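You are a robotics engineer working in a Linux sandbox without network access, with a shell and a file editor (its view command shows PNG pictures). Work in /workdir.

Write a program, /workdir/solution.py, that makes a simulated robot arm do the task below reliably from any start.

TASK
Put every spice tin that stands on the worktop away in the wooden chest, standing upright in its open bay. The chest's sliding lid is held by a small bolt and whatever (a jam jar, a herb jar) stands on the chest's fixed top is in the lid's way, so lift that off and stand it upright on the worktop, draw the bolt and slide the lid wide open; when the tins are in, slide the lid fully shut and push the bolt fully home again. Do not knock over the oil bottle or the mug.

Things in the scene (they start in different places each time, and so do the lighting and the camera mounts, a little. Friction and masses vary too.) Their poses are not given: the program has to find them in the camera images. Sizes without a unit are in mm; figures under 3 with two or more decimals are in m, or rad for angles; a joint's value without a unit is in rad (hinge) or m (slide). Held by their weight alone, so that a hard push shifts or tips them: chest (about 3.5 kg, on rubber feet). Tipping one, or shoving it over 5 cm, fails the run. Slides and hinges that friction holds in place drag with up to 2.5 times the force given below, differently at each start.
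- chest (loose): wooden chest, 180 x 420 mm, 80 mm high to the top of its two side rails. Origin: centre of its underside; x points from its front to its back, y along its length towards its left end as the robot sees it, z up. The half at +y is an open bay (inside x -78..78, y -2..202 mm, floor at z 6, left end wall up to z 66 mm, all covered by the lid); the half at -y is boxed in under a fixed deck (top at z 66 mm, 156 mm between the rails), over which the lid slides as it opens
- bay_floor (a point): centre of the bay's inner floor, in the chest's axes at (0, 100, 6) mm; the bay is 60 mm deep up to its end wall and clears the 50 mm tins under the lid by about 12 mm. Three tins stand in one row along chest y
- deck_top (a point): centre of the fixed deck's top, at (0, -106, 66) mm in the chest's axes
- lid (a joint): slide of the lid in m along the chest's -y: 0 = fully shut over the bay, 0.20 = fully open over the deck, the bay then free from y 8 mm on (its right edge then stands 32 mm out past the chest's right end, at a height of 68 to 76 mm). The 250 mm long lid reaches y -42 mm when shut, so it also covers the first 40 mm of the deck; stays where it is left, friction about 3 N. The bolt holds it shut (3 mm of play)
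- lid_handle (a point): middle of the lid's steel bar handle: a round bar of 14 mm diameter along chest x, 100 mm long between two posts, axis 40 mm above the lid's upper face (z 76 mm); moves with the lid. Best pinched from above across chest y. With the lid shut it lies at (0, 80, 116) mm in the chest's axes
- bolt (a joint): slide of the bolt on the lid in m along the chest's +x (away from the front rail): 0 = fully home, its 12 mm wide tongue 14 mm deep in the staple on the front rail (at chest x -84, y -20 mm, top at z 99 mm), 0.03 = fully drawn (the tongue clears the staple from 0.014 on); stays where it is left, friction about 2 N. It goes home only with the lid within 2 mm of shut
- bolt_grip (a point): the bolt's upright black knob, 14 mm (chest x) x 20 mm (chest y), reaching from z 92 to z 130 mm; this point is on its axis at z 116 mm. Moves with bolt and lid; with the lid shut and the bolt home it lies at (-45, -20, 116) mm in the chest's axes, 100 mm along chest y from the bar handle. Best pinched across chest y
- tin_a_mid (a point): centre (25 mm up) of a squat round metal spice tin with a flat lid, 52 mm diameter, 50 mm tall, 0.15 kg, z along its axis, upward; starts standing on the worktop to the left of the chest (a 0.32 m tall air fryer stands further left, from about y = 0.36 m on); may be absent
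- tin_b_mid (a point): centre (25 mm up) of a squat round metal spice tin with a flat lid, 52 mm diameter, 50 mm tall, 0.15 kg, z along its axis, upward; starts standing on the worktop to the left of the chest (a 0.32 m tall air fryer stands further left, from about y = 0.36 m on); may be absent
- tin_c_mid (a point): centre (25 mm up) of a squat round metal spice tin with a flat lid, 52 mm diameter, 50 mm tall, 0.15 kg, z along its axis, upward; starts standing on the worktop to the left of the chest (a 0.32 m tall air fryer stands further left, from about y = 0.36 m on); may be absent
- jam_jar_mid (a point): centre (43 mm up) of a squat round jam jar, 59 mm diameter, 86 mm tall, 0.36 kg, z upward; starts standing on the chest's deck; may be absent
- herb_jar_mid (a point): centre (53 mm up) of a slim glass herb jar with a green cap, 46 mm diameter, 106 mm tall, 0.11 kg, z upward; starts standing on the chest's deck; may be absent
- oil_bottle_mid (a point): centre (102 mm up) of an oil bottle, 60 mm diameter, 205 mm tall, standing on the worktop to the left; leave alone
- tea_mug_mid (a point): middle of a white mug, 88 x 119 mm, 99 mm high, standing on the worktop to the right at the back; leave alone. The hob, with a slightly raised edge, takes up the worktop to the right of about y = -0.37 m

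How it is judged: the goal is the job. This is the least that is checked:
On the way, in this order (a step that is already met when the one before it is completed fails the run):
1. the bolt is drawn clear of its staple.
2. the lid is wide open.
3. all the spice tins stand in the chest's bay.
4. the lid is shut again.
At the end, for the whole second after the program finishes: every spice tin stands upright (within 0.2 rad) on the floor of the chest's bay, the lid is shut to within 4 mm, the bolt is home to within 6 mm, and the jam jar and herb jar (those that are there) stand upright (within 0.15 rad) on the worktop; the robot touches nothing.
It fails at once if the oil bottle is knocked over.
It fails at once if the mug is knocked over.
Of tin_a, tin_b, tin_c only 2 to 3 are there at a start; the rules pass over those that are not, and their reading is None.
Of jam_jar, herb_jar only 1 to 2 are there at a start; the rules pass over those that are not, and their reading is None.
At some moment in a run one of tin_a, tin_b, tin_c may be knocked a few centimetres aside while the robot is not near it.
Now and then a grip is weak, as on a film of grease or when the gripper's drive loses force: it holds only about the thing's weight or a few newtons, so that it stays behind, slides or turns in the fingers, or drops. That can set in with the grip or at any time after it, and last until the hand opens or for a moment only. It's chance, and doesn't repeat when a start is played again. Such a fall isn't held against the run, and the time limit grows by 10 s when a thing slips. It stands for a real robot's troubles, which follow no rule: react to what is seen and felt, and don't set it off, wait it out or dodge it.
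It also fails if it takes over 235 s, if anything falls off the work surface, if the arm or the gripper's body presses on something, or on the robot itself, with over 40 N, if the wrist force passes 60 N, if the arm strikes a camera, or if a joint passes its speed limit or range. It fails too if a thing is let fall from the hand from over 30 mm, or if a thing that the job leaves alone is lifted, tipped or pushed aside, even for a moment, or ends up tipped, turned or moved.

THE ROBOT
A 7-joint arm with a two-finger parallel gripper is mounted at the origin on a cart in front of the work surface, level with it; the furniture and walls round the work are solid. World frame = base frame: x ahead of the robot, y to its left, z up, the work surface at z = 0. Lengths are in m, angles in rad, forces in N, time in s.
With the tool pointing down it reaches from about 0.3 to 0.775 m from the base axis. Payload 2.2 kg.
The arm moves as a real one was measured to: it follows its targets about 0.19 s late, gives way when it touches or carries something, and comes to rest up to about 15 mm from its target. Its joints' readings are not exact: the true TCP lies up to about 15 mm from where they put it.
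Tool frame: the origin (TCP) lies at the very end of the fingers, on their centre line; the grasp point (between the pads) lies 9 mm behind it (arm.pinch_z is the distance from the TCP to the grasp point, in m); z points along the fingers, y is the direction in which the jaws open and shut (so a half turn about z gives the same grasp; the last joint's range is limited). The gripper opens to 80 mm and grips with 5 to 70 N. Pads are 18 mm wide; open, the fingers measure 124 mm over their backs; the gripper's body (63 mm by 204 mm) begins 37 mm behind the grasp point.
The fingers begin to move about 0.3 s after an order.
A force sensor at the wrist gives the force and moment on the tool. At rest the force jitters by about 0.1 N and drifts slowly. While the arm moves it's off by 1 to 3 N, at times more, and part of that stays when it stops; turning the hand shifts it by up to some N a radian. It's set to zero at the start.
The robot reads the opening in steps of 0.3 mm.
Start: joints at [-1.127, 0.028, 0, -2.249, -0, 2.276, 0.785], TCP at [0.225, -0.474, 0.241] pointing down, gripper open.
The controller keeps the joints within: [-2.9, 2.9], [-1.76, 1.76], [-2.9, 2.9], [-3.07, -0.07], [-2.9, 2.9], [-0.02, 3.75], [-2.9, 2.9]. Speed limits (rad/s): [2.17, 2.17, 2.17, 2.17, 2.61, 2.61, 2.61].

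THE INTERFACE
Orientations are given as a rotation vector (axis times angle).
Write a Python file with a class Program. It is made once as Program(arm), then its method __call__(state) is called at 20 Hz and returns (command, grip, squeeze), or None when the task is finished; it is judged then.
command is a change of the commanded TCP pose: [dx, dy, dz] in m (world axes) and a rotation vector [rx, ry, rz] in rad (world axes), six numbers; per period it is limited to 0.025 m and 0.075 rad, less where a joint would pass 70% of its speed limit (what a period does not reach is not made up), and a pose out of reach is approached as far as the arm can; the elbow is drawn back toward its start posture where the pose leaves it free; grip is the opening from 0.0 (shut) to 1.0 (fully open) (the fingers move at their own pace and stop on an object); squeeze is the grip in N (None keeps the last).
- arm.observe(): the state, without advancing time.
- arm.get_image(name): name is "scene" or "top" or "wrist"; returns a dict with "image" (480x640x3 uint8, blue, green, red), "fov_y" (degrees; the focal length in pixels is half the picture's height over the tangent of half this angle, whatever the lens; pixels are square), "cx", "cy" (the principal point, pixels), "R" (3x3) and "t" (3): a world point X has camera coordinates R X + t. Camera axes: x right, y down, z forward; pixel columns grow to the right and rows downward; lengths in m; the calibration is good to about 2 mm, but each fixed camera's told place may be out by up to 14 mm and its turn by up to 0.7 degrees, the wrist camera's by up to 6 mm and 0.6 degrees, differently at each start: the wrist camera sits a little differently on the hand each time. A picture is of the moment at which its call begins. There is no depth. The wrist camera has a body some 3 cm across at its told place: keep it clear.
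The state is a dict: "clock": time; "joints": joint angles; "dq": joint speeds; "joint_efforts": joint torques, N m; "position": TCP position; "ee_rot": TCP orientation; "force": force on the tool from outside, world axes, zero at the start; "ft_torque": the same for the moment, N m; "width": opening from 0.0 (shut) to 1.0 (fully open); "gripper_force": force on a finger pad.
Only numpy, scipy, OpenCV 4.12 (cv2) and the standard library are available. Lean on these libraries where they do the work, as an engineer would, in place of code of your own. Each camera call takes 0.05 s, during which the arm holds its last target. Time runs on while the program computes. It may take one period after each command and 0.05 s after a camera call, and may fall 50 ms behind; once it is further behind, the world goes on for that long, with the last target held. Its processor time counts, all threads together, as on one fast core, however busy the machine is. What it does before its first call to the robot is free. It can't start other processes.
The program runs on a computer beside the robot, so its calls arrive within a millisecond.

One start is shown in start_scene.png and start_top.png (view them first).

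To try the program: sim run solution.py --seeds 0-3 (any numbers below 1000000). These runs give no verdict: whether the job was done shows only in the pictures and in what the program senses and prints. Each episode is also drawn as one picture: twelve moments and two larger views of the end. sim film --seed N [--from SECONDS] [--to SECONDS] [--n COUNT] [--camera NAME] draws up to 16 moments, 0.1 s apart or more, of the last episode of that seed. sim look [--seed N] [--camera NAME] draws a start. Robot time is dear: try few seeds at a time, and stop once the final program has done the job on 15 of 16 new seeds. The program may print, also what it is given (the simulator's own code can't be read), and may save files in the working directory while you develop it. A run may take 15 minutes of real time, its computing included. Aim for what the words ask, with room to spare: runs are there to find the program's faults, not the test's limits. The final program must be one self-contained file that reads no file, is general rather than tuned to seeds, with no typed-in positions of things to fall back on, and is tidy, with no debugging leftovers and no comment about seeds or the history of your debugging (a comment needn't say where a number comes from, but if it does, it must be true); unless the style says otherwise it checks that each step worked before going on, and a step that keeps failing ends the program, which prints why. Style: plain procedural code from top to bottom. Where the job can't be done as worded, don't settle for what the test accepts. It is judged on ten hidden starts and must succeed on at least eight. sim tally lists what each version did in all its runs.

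View /workdir/start_scene.png

View /workdir/start_top.png

```bash
cd /workdir; ls -la; sim --help; sim run --help; sim look --help; sim film --help; nproc; python3 -c "import cv2,scipy,numpy;print(cv2.__version__,scipy.__version__,numpy.__version__)"
```

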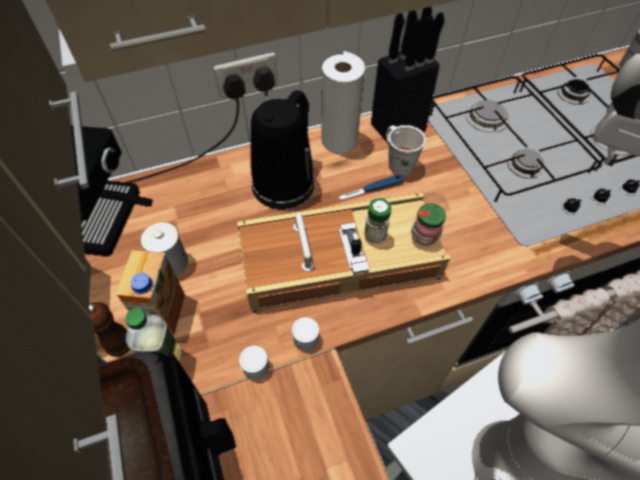

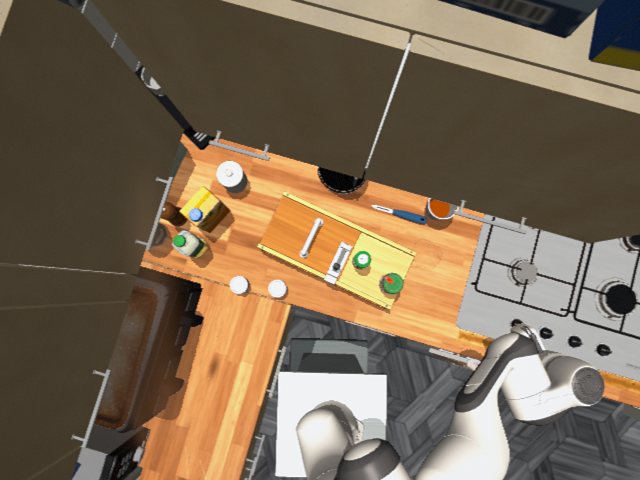

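```text
total 864
drwxr-xr-x  3 agent agent   4096 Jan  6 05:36 .
drwxr-xr-x 23 root  root    4096 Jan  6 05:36 ..
drwxr-xr-x  2 agent agent   4096 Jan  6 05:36 pics
-rw-r--r--  1 agent agent 418890 Jan  1  1970 start_scene.png
-rw-r--r--  1 agent agent 447284 Jan  1  1970 start_top.png
usage: sim [-h] {run,look,film,tally} ...

positional arguments:
  {run,look,film,tally}

options:
  -h, --help            show this help message and exit
usage: sim run [-h] [--seeds SEEDS] [--film] program

positional arguments:
  program

options:
  -h, --help     show this help message and exit
  --seeds SEEDS
  --film
usage: sim look [-h] [--seed SEED] [--camera CAMERA]

options:
  -h, --help       show this help message and exit
  --seed SEED
  --camera CAMERA
usage: sim film [-h] [--seed SEED] [--from START] [--to STOP] [--n N]
                [--camera CAMERA]

options:
  -h, --help       show this help message and exit
  --seed SEED
  --from START
  --to STOP
  --n N
  --camera CAMERA
4
4.12.0 1.16.1 2.3.5
```

```bash
cd /workdir; for s in 1 2 3 4 5 6 7 8; do sim look --seed $s --camera top; sim look --seed $s --camera scene; done; sim look --seed 1 --camera wrist; sim look --seed 1; ls pics; sim tally
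```

```text
picture: /workdir/pics/look_1.png
picture: /workdir/pics/look_2.png
picture: /workdir/pics/look_3.png
picture: /workdir/pics/look_4.png
picture: /workdir/pics/look_5.png
picture: /workdir/pics/look_6.png
picture: /workdir/pics/look_7.png
picture: /workdir/pics/look_8.png
picture: /workdir/pics/look_9.png
picture: /workdir/pics/look_10.png
picture: /workdir/pics/look_11.png
picture: /workdir/pics/look_12.png
picture: /workdir/pics/look_13.png
picture: /workdir/pics/look_14.png
picture: /workdir/pics/look_15.png
picture: /workdir/pics/look_16.png
picture: /workdir/pics/look_17.png
picture: /workdir/pics/look_18.png
look_1.png
look_10.png
look_11.png
look_12.png
look_13.png
look_14.png
look_15.png
look_16.png
look_17.png
look_18.png
look_2.png
look_3.png
look_4.png
look_5.png
look_6.png
look_7.png
look_8.png
look_9.png
no runs yet
```

```bash
cd /workdir; python3 -c "
import cv2,numpy as np
for k,o in (('top',1),('scene',2)):
    ims=[cv2.imread(f'pics/look_{2*i+o}.png') for i in range(8)]+[cv2.imread('pics/look_17.png')]
    print(ims[0].shape)
    cv2.imwrite(k+'_all.png',np.vstack([np.hstack(ims[i*3:i*3+3]) for i in range(3)]))
"
```

View /workdir/top_all.png

View /workdir/scene_all.png

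```text
(480, 640, 3)
(480, 640, 3)
```

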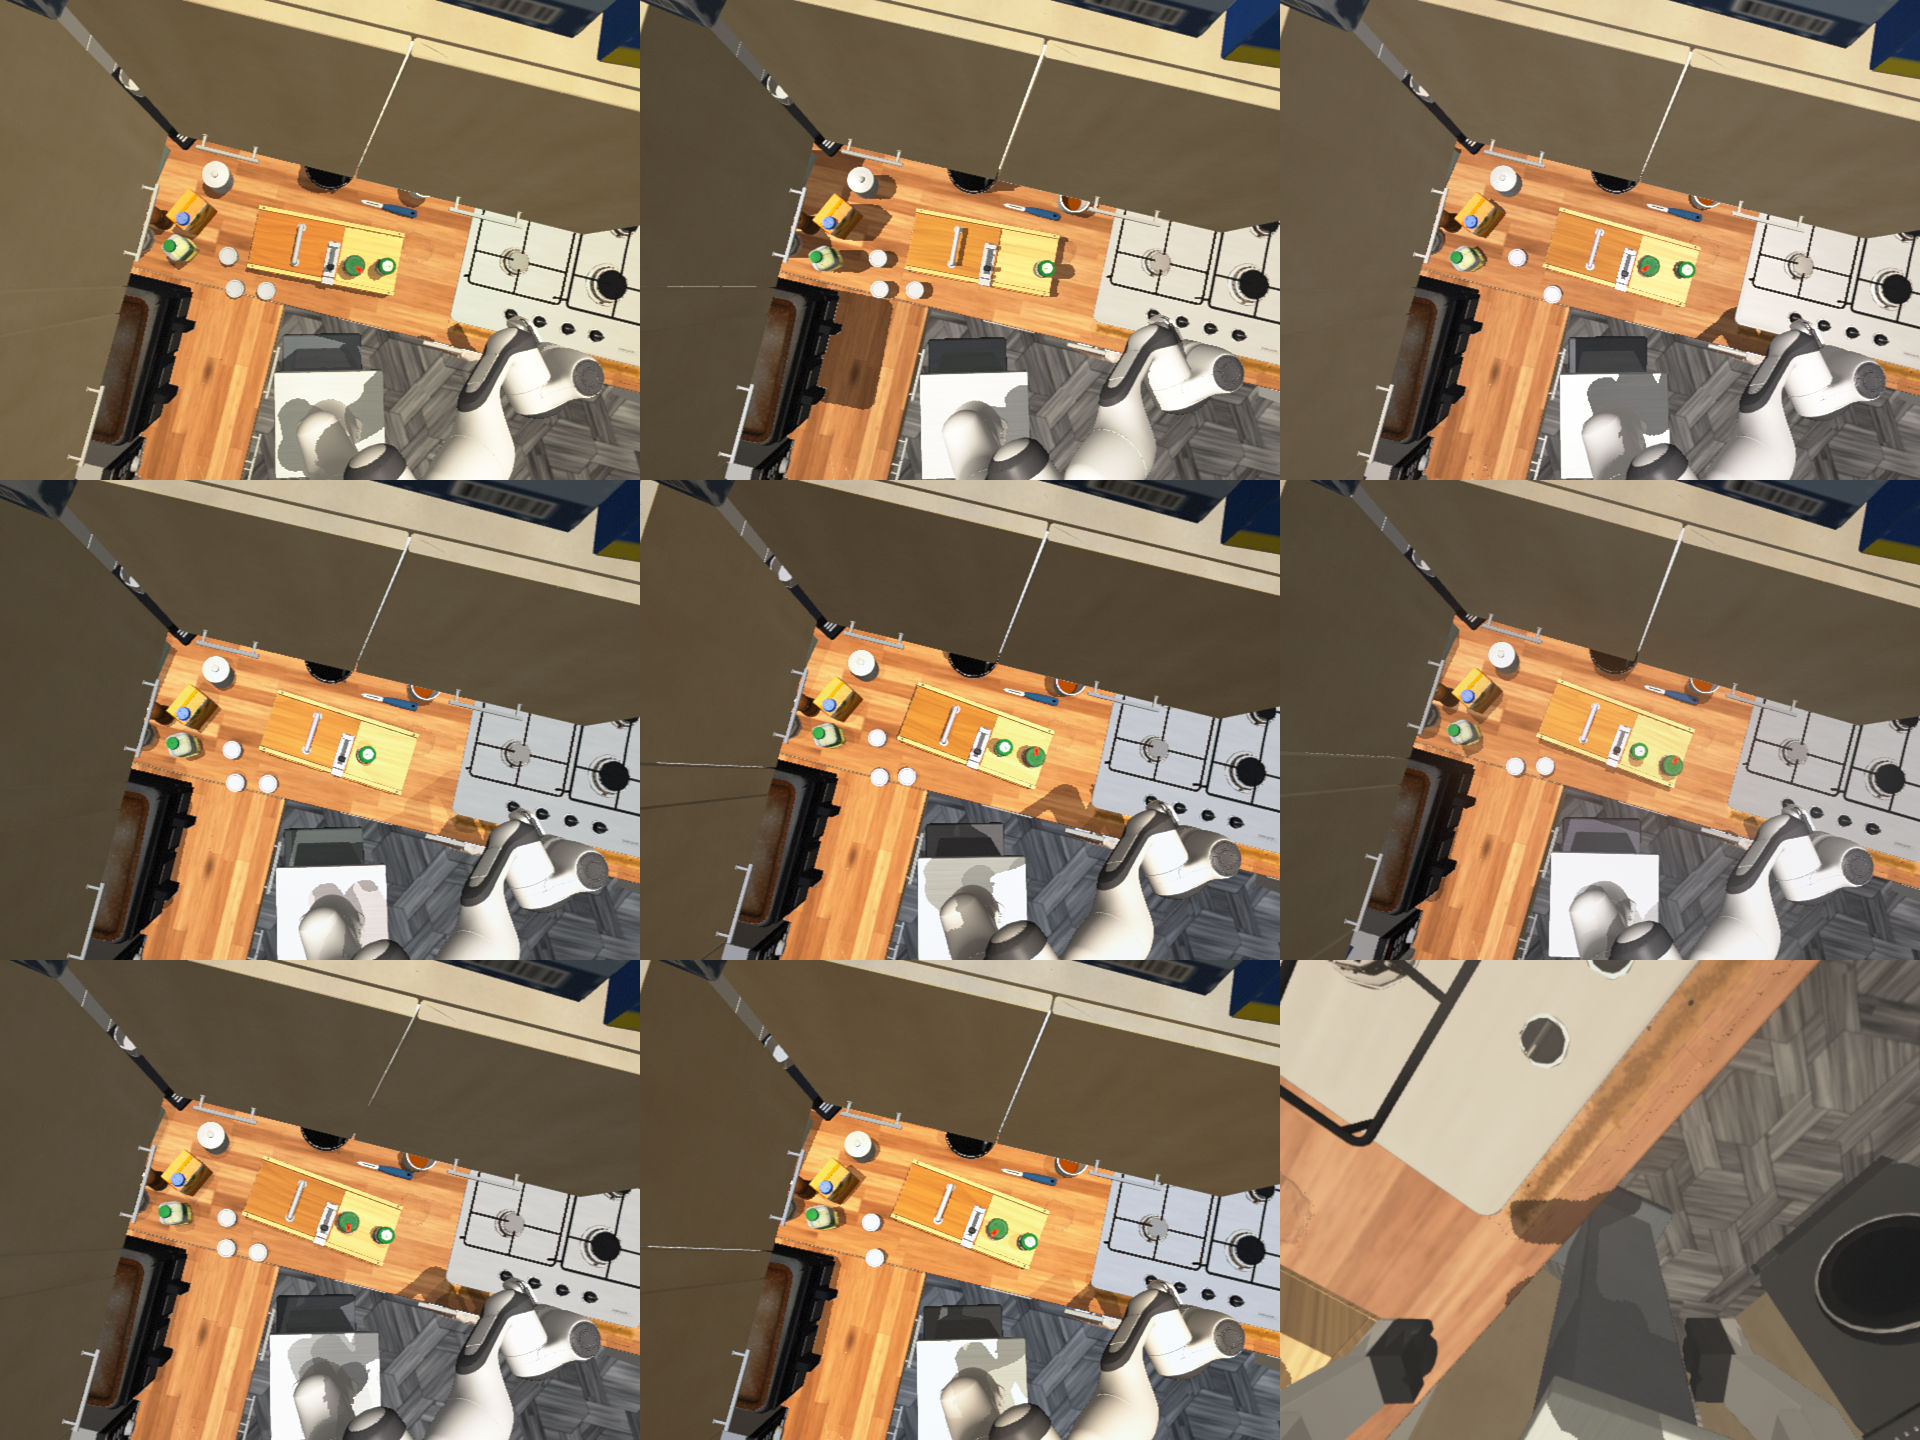

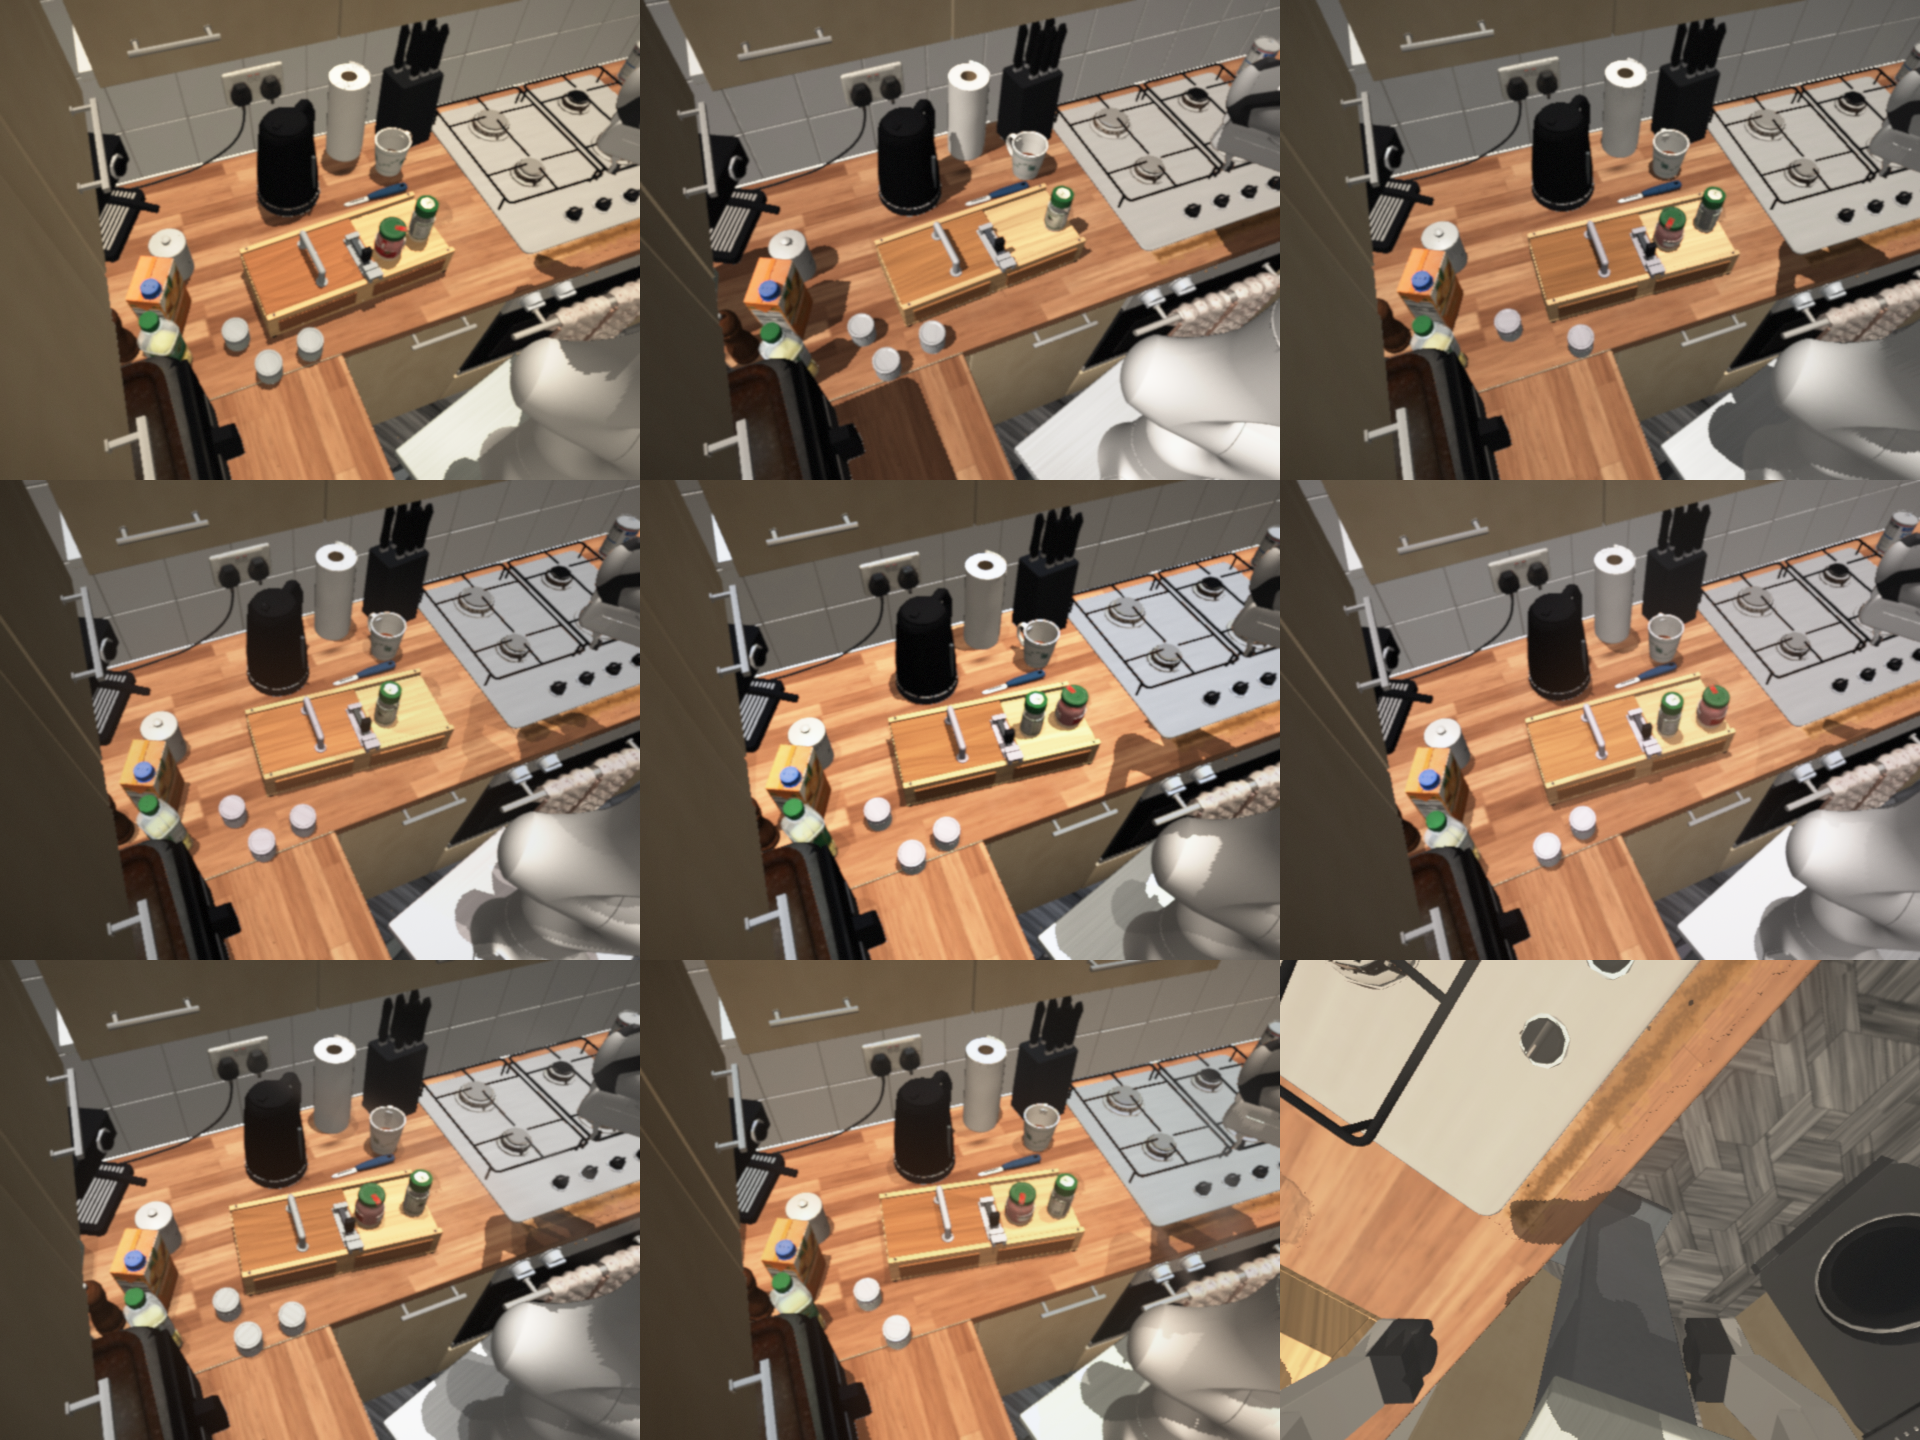

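```bash
cd /workdir; mkdir -p data; cat > grab.py <<'E'
import pickle,time,numpy as np,os
class Program:
    def __init__(s,arm): s.arm=arm
    def __call__(s,st):
        d={n:s.arm.get_image(n) for n in('top','scene','wrist')}; d['state']=st
        k=len([f for f in os.listdir('data') if f.startswith('start')])
        fn='data/start_%d.pkl'%int(abs(d['top']['t'][0])*1e7)
        pickle.dump(d,open(fn,'wb'));print(fn)
        np.set_printoptions(precision=4,suppress=True)
        for n in('top','scene','wrist'):
            c=d[n];R=np.array(c['R']);print(n,c['fov_y'],c['cx'],c['cy'],-R.T@c['t'],R.ravel(), list(c))
        print(st)
        return None
E
time sim run grab.py --seeds 1-8; ls data
```

```text
seed 1: ran (1.45 s)
  peaks (forces smoothed over 0.04 s; joint_speed as a share of its limit): {'wrist_N': 0.06, 'joint_speed': 0.0}
  printed:
    data/start_664438.pkl
    top 51.06706254705911 312.90115125461307 244.51371149100342 [0.4162 0.0577 1.4865] [-0.019  -0.9998 -0.0006 -0.9977  0.019  -0.0649  0.0649 -0.0006 -0.9979] ['image', 'fov_y', 'cx', 'cy', 'R', 't']
    scene 53.722655730987654 310.016799055965 242.44008133818318 [0.0874 0.3845 0.8969] [-0.5702 -0.8215 -0.008  -0.6688  0.4698 -0.5762  0.4771 -0.3232 -0.8172] ['image', 'fov_y', 'cx', 'cy', 'R', 't']
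    wrist 67.94087096425547 321.9711924293598 239.26165901431668 [ 0.2506 -0.5513  0.3346] [-0.9032 -0.4291  0.0005 -0.3994  0.841   0.3651 -0.1571  0.3296 -0.931 ] ['image', 'fov_y', 'cx', 'cy', 'R', 't']
    {'clock': 0.0, 'joints': array([-1.1271,  0.0267,  0.0001, -2.2481,  0.    ,  2.2765,  0.7854]), 'dq': array([-0.0024,  0.0002,  0.003 ,  0.0021,  0.0016,  0.0022,  0.0015]), 'joint_efforts': array([ -0.0108, -28.8802,   0.0402,  20.6737,   0.4789,   2.2077,
            -0.0345]), 'position': array([ 0.2256, -0.4745,  0.242 ]), 'ee_rot': array([ 2.6551, -1.6776,  0.0022]), 'force': array([0., 0., 0.]), 'ft_torque': array([ 0.0028, -0.0065,  0.0019]), 'gripper_force': 0.0, 'width': 0.9994285714285716}
seed 2: ran (1.45 s)
  peaks (forces smoothed over 0.04 s; joint_speed as a share of its limit): {'wrist_N': 0.06, 'joint_speed': 0.0}
  printed:
    data/start_702689.pkl
    top 51.06706254705911 312.90115125461307 244.51371149100342 [0.4095 0.0463 1.5243] [-0.0306 -0.9995 -0.0075 -0.9956  0.0312 -0.0884  0.0886  0.0048 -0.9961] ['image', 'fov_y', 'cx', 'cy', 'R', 't']
    scene 53.722655730987654 310.016799055965 242.44008133818318 [0.0605 0.3699 0.9026] [-0.5855 -0.8106 -0.0058 -0.6645  0.4841 -0.5692  0.4643 -0.3295 -0.8221] ['image', 'fov_y', 'cx', 'cy', 'R', 't']
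    wrist 67.94087096425547 321.9711924293598 239.26165901431668 [ 0.2506 -0.5514  0.3346] [-0.9032 -0.4291  0.0005 -0.3994  0.841   0.3651 -0.1571  0.3296 -0.931 ] ['image', 'fov_y', 'cx', 'cy', 'R', 't']
    {'clock': 0.0, 'joints': array([-1.1271,  0.0267,  0.0001, -2.2481, -0.    ,  2.2765,  0.7854]), 'dq': array([ 0.0018,  0.0013,  0.0017, -0.0024,  0.0012,  0.0007,  0.0007]), 'joint_efforts': array([ -0.0121, -28.8882,   0.0272,  20.6632,   0.4735,   2.205 ,
            -0.0438]), 'position': array([ 0.2256, -0.4745,  0.242 ]), 'ee_rot': array([ 2.6551, -1.6776,  0.0022]), 'force': array([0., 0., 0.]), 'ft_torque': array([ 0.0007,  0.0037, -0.002 ]), 'gripper_force': 0.0, 'width': 0.9994285714285716}
seed 3: ran (1.45 s)
  peaks (forces smoothed over 0.04 s; joint_speed as a share of its limit): {'wrist_N': 0.06, 'joint_speed': 0.0}
  printed:
    data/start_494111.pkl
    top 51.06706254705911 312.90115125461307 244.51371149100342 [0.4238 0.0464 1.5176] [-0.0122 -0.9999  0.0014 -0.9973  0.012  -0.0719  0.0719 -0.0023 -0.9974] ['image', 'fov_y', 'cx', 'cy', 'R', 't']
    scene 53.722655730987654 310.016799055965 242.44008133818318 [0.0727 0.3834 0.9074] [-0.5546 -0.832   0.0153 -0.6875  0.4479 -0.5716  0.4687 -0.3275 -0.8204] ['image', 'fov_y', 'cx', 'cy', 'R', 't']
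    wrist 67.94087096425547 321.9711924293598 239.26165901431668 [ 0.2506 -0.5513  0.3346] [-0.9032 -0.4291  0.0005 -0.3994  0.841   0.3651 -0.1571  0.3296 -0.931 ] ['image', 'fov_y', 'cx', 'cy', 'R', 't']
    {'clock': 0.0, 'joints': array([-1.1271,  0.0267,  0.0001, -2.2481,  0.    ,  2.2765,  0.7854]), 'dq': array([ 0.0003,  0.0019, -0.0006, -0.0018, -0.0002, -0.0017,  0.0003]), 'joint_efforts': array([ -0.0033, -28.8845,   0.0317,  20.6552,   0.4733,   2.21  ,
            -0.0327]), 'position': array([ 0.2256, -0.4745,  0.242 ]), 'ee_rot': array([ 2.6551, -1.6776,  0.0022]), 'force': array([0., 0., 0.]), 'ft_torque': array([-0.0019, -0.0026, -0.004 ]), 'gripper_force': 0.0, 'width': 0.9994285714285716}
seed 4: ran (1.45 s)
  peaks (forces smoothed over 0.04 s; joint_speed as a share of its limit): {'wrist_N': 0.06, 'joint_speed': 0.0}
  printed:
    data/start_647638.pkl
    top 51.06706254705911 312.90115125461307 244.51371149100342 [0.42   0.0547 1.4796] [-0.0381 -0.9993  0.004  -0.9953  0.0376 -0.0894  0.0892 -0.0074 -0.996 ] ['image', 'fov_y', 'cx', 'cy', 'R', 't']
    scene 53.722655730987654 310.016799055965 242.44008133818318 [0.0783 0.3918 0.9257] [-0.5914 -0.8063  0.0075 -0.6665  0.4836 -0.5673  0.4538 -0.3405 -0.8235] ['image', 'fov_y', 'cx', 'cy', 'R', 't']
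    wrist 67.94087096425547 321.9711924293598 239.26165901431668 [ 0.2506 -0.5513  0.3346] [-0.9032 -0.4291  0.0005 -0.3994  0.841   0.3651 -0.1571  0.3296 -0.931 ] ['image', 'fov_y', 'cx', 'cy', 'R', 't']
    {'clock': 0.0, 'joints': array([-1.1271,  0.0267,  0.0001, -2.2481,  0.    ,  2.2765,  0.7854]), 'dq': array([-0.0008, -0.001 , -0.0013,  0.0003,  0.0009, -0.0005,  0.0003]), 'joint_efforts': array([ -0.009 , -28.8953,   0.0285,  20.6648,   0.4693,   2.2165,
            -0.046 ]), 'position': array([ 0.2256, -0.4745,  0.242 ]), 'ee_rot': array([ 2.6551, -1.6776,  0.0022]), 'force': array([0., 0., 0.]), 'ft_torque': array([ 0.0074, -0.0053,  0.008 ]), 'gripper_force': 0.0, 'width': 0.9994285714285716}
seed 5: ran (1.45 s)
  peaks (forces smoothed over 0.04 s; joint_speed as a share of its limit): {'wrist_N': 0.06, 'joint_speed': 0.0}
  printed:
    data/start_606901.pkl
    top 51.06706254705911 312.90115125461307 244.51371149100342 [0.3969 0.0534 1.512 ] [-0.0252 -0.9997  0.0018 -0.995   0.0249 -0.0966  0.0965 -0.0042 -0.9953] ['image', 'fov_y', 'cx', 'cy', 'R', 't']
    scene 53.722655730987654 310.016799055965 242.44008133818318 [0.0785 0.3965 0.8999] [-0.5765 -0.8171 -0.0027 -0.6526  0.4624 -0.6002  0.4917 -0.3442 -0.7999] ['image', 'fov_y', 'cx', 'cy', 'R', 't']
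    wrist 67.94087096425547 321.9711924293598 239.26165901431668 [ 0.2506 -0.5514  0.3346] [-0.9032 -0.4291  0.0005 -0.3994  0.841   0.3651 -0.1571  0.3296 -0.931 ] ['image', 'fov_y', 'cx', 'cy', 'R', 't']
    {'clock': 0.0, 'joints': array([-1.1271,  0.0267,  0.0001, -2.2481,  0.    ,  2.2765,  0.7854]), 'dq': array([-0.0014, -0.0022,  0.0008, -0.0004,  0.0011, -0.0035, -0.0014]), 'joint_efforts': array([ -0.0054, -28.8974,   0.0365,  20.6512,   0.4678,   2.2028,
            -0.0308]), 'position': array([ 0.2256, -0.4745,  0.242 ]), 'ee_rot': array([ 2.6551, -1.6776,  0.0022]), 'force': array([0., 0., 0.]), 'ft_torque': array([-0.0006,  0.0017,  0.0027]), 'gripper_force': 0.0, 'width': 0.9994285714285716}
seed 6: ran (1.45 s)
  peaks (forces smoothed over 0.04 s; joint_speed as a share of its limit): {'wrist_N': 0.06, 'joint_speed': 0.0}
  printed:
    data/start_228731.pkl
    top 51.06706254705911 312.90115125461307 244.51371149100342 [0.4012 0.0367 1.5186] [ 0.027  -0.9996  0.002  -0.996  -0.027  -0.0853  0.0853  0.0003 -0.9964] ['image', 'fov_y', 'cx', 'cy', 'R', 't']
    scene 53.722655730987654 310.016799055965 242.44008133818318 [0.0874 0.3984 0.9261] [-0.6058 -0.7955 -0.0166 -0.6431  0.5018 -0.5785  0.4685 -0.3398 -0.8155] ['image', 'fov_y', 'cx', 'cy', 'R', 't']
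    wrist 67.94087096425547 321.9711924293598 239.26165901431668 [ 0.2506 -0.5513  0.3346] [-0.9032 -0.4291  0.0005 -0.3994  0.841   0.3651 -0.1571  0.3296 -0.931 ] ['image', 'fov_y', 'cx', 'cy', 'R', 't']
    {'clock': 0.0, 'joints': array([-1.1271,  0.0267,  0.0001, -2.2481, -0.    ,  2.2765,  0.7854]), 'dq': array([ 0.0002, -0.0012, -0.0009,  0.0005,  0.0004, -0.0007,  0.0005]), 'joint_efforts': array([ -0.0016, -28.8807,   0.0364,  20.6649,   0.4639,   2.2094,
            -0.0406]), 'position': array([ 0.2256, -0.4745,  0.242 ]), 'ee_rot': array([ 2.6551, -1.6776,  0.0022]), 'force': array([0., 0., 0.]), 'ft_torque': array([0.0033, 0.0012, 0.0015]), 'gripper_force': 0.0, 'width': 0.9994285714285716}
seed 7: ran (1.45 s)
  peaks (forces smoothed over 0.04 s; joint_speed as a share of its limit): {'wrist_N': 0.06, 'joint_speed': 0.0}
  printed:
    data/start_312494.pkl
    top 51.06706254705911 312.90115125461307 244.51371149100342 [0.4155 0.0624 1.4853] [-0.0123 -0.9996  0.0244 -0.9968  0.0103 -0.0787  0.0784 -0.0252 -0.9966] ['image', 'fov_y', 'cx', 'cy', 'R', 't']
    scene 53.722655730987654 310.016799055965 242.44008133818318 [0.0517 0.377  0.8938] [-0.5858 -0.8104 -0.0083 -0.6439  0.4717 -0.6024  0.4921 -0.3475 -0.7982] ['image', 'fov_y', 'cx', 'cy', 'R', 't']
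    wrist 67.94087096425547 321.9711924293598 239.26165901431668 [ 0.2506 -0.5513  0.3346] [-0.9032 -0.4291  0.0005 -0.3994  0.841   0.3651 -0.1571  0.3296 -0.931 ] ['image', 'fov_y', 'cx', 'cy', 'R', 't']
    {'clock': 0.0, 'joints': array([-1.1271,  0.0267,  0.0001, -2.2481,  0.    ,  2.2765,  0.7854]), 'dq': array([ 0.0001,  0.0005,  0.0023, -0.002 ,  0.0009,  0.0011, -0.0008]), 'joint_efforts': array([  0.0059, -28.8943,   0.0219,  20.673 ,   0.4687,   2.195 ,
            -0.0338]), 'position': array([ 0.2256, -0.4745,  0.242 ]), 'ee_rot': array([ 2.6551, -1.6776,  0.0022]), 'force': array([0., 0., 0.]), 'ft_torque': array([-0.004 ,  0.0027,  0.0072]), 'gripper_force': 0.0, 'width': 0.9994285714285716}
seed 8: ran (1.45 s)
  peaks (forces smoothed over 0.04 s; joint_speed as a share of its limit): {'wrist_N': 0.06, 'joint_speed': 0.0}
  printed:
    data/start_510554.pkl
    top 51.06706254705911 312.90115125461307 244.51371149100342 [0.3956 0.0561 1.5117] [-0.0316 -0.9994  0.0116 -0.9944  0.0303 -0.1012  0.1007 -0.0147 -0.9948] ['image', 'fov_y', 'cx', 'cy', 'R', 't']
    scene 53.722655730987654 310.016799055965 242.44008133818318 [0.0575 0.388  0.9167] [-0.5544 -0.8321  0.0109 -0.6647  0.4349 -0.6074  0.5007 -0.344  -0.7943] ['image', 'fov_y', 'cx', 'cy', 'R', 't']
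    wrist 67.94087096425547 321.9711924293598 239.26165901431668 [ 0.2506 -0.5514  0.3346] [-0.9032 -0.4291  0.0005 -0.3994  0.841   0.3651 -0.1571  0.3296 -0.931 ] ['image', 'fov_y', 'cx', 'cy', 'R', 't']
    {'clock': 0.0, 'joints': array([-1.1271,  0.0267,  0.0001, -2.2481,  0.    ,  2.2765,  0.7854]), 'dq': array([ 0.0001,  0.0003,  0.    ,  0.0003,  0.0006, -0.002 , -0.0022]), 'joint_efforts': array([  0.0057, -28.8963,   0.0301,  20.6543,   0.4752,   2.2058,
            -0.042 ]), 'position': array([ 0.2256, -0.4745,  0.242 ]), 'ee_rot': array([ 2.6551, -1.6776,  0.0023]), 'force': array([0., 0., 0.]), 'ft_torque': array([-0.0008,  0.0044, -0.0047]), 'gripper_force': 0.0, 'width': 0.9994285714285716}
8 run
start_228731.pkl
start_312494.pkl
start_494111.pkl
start_510554.pkl
start_606901.pkl
start_647638.pkl
start_664438.pkl
start_702689.pkl

real	0m8.423s
user	0m0.027s
sys	0m0.004s
```

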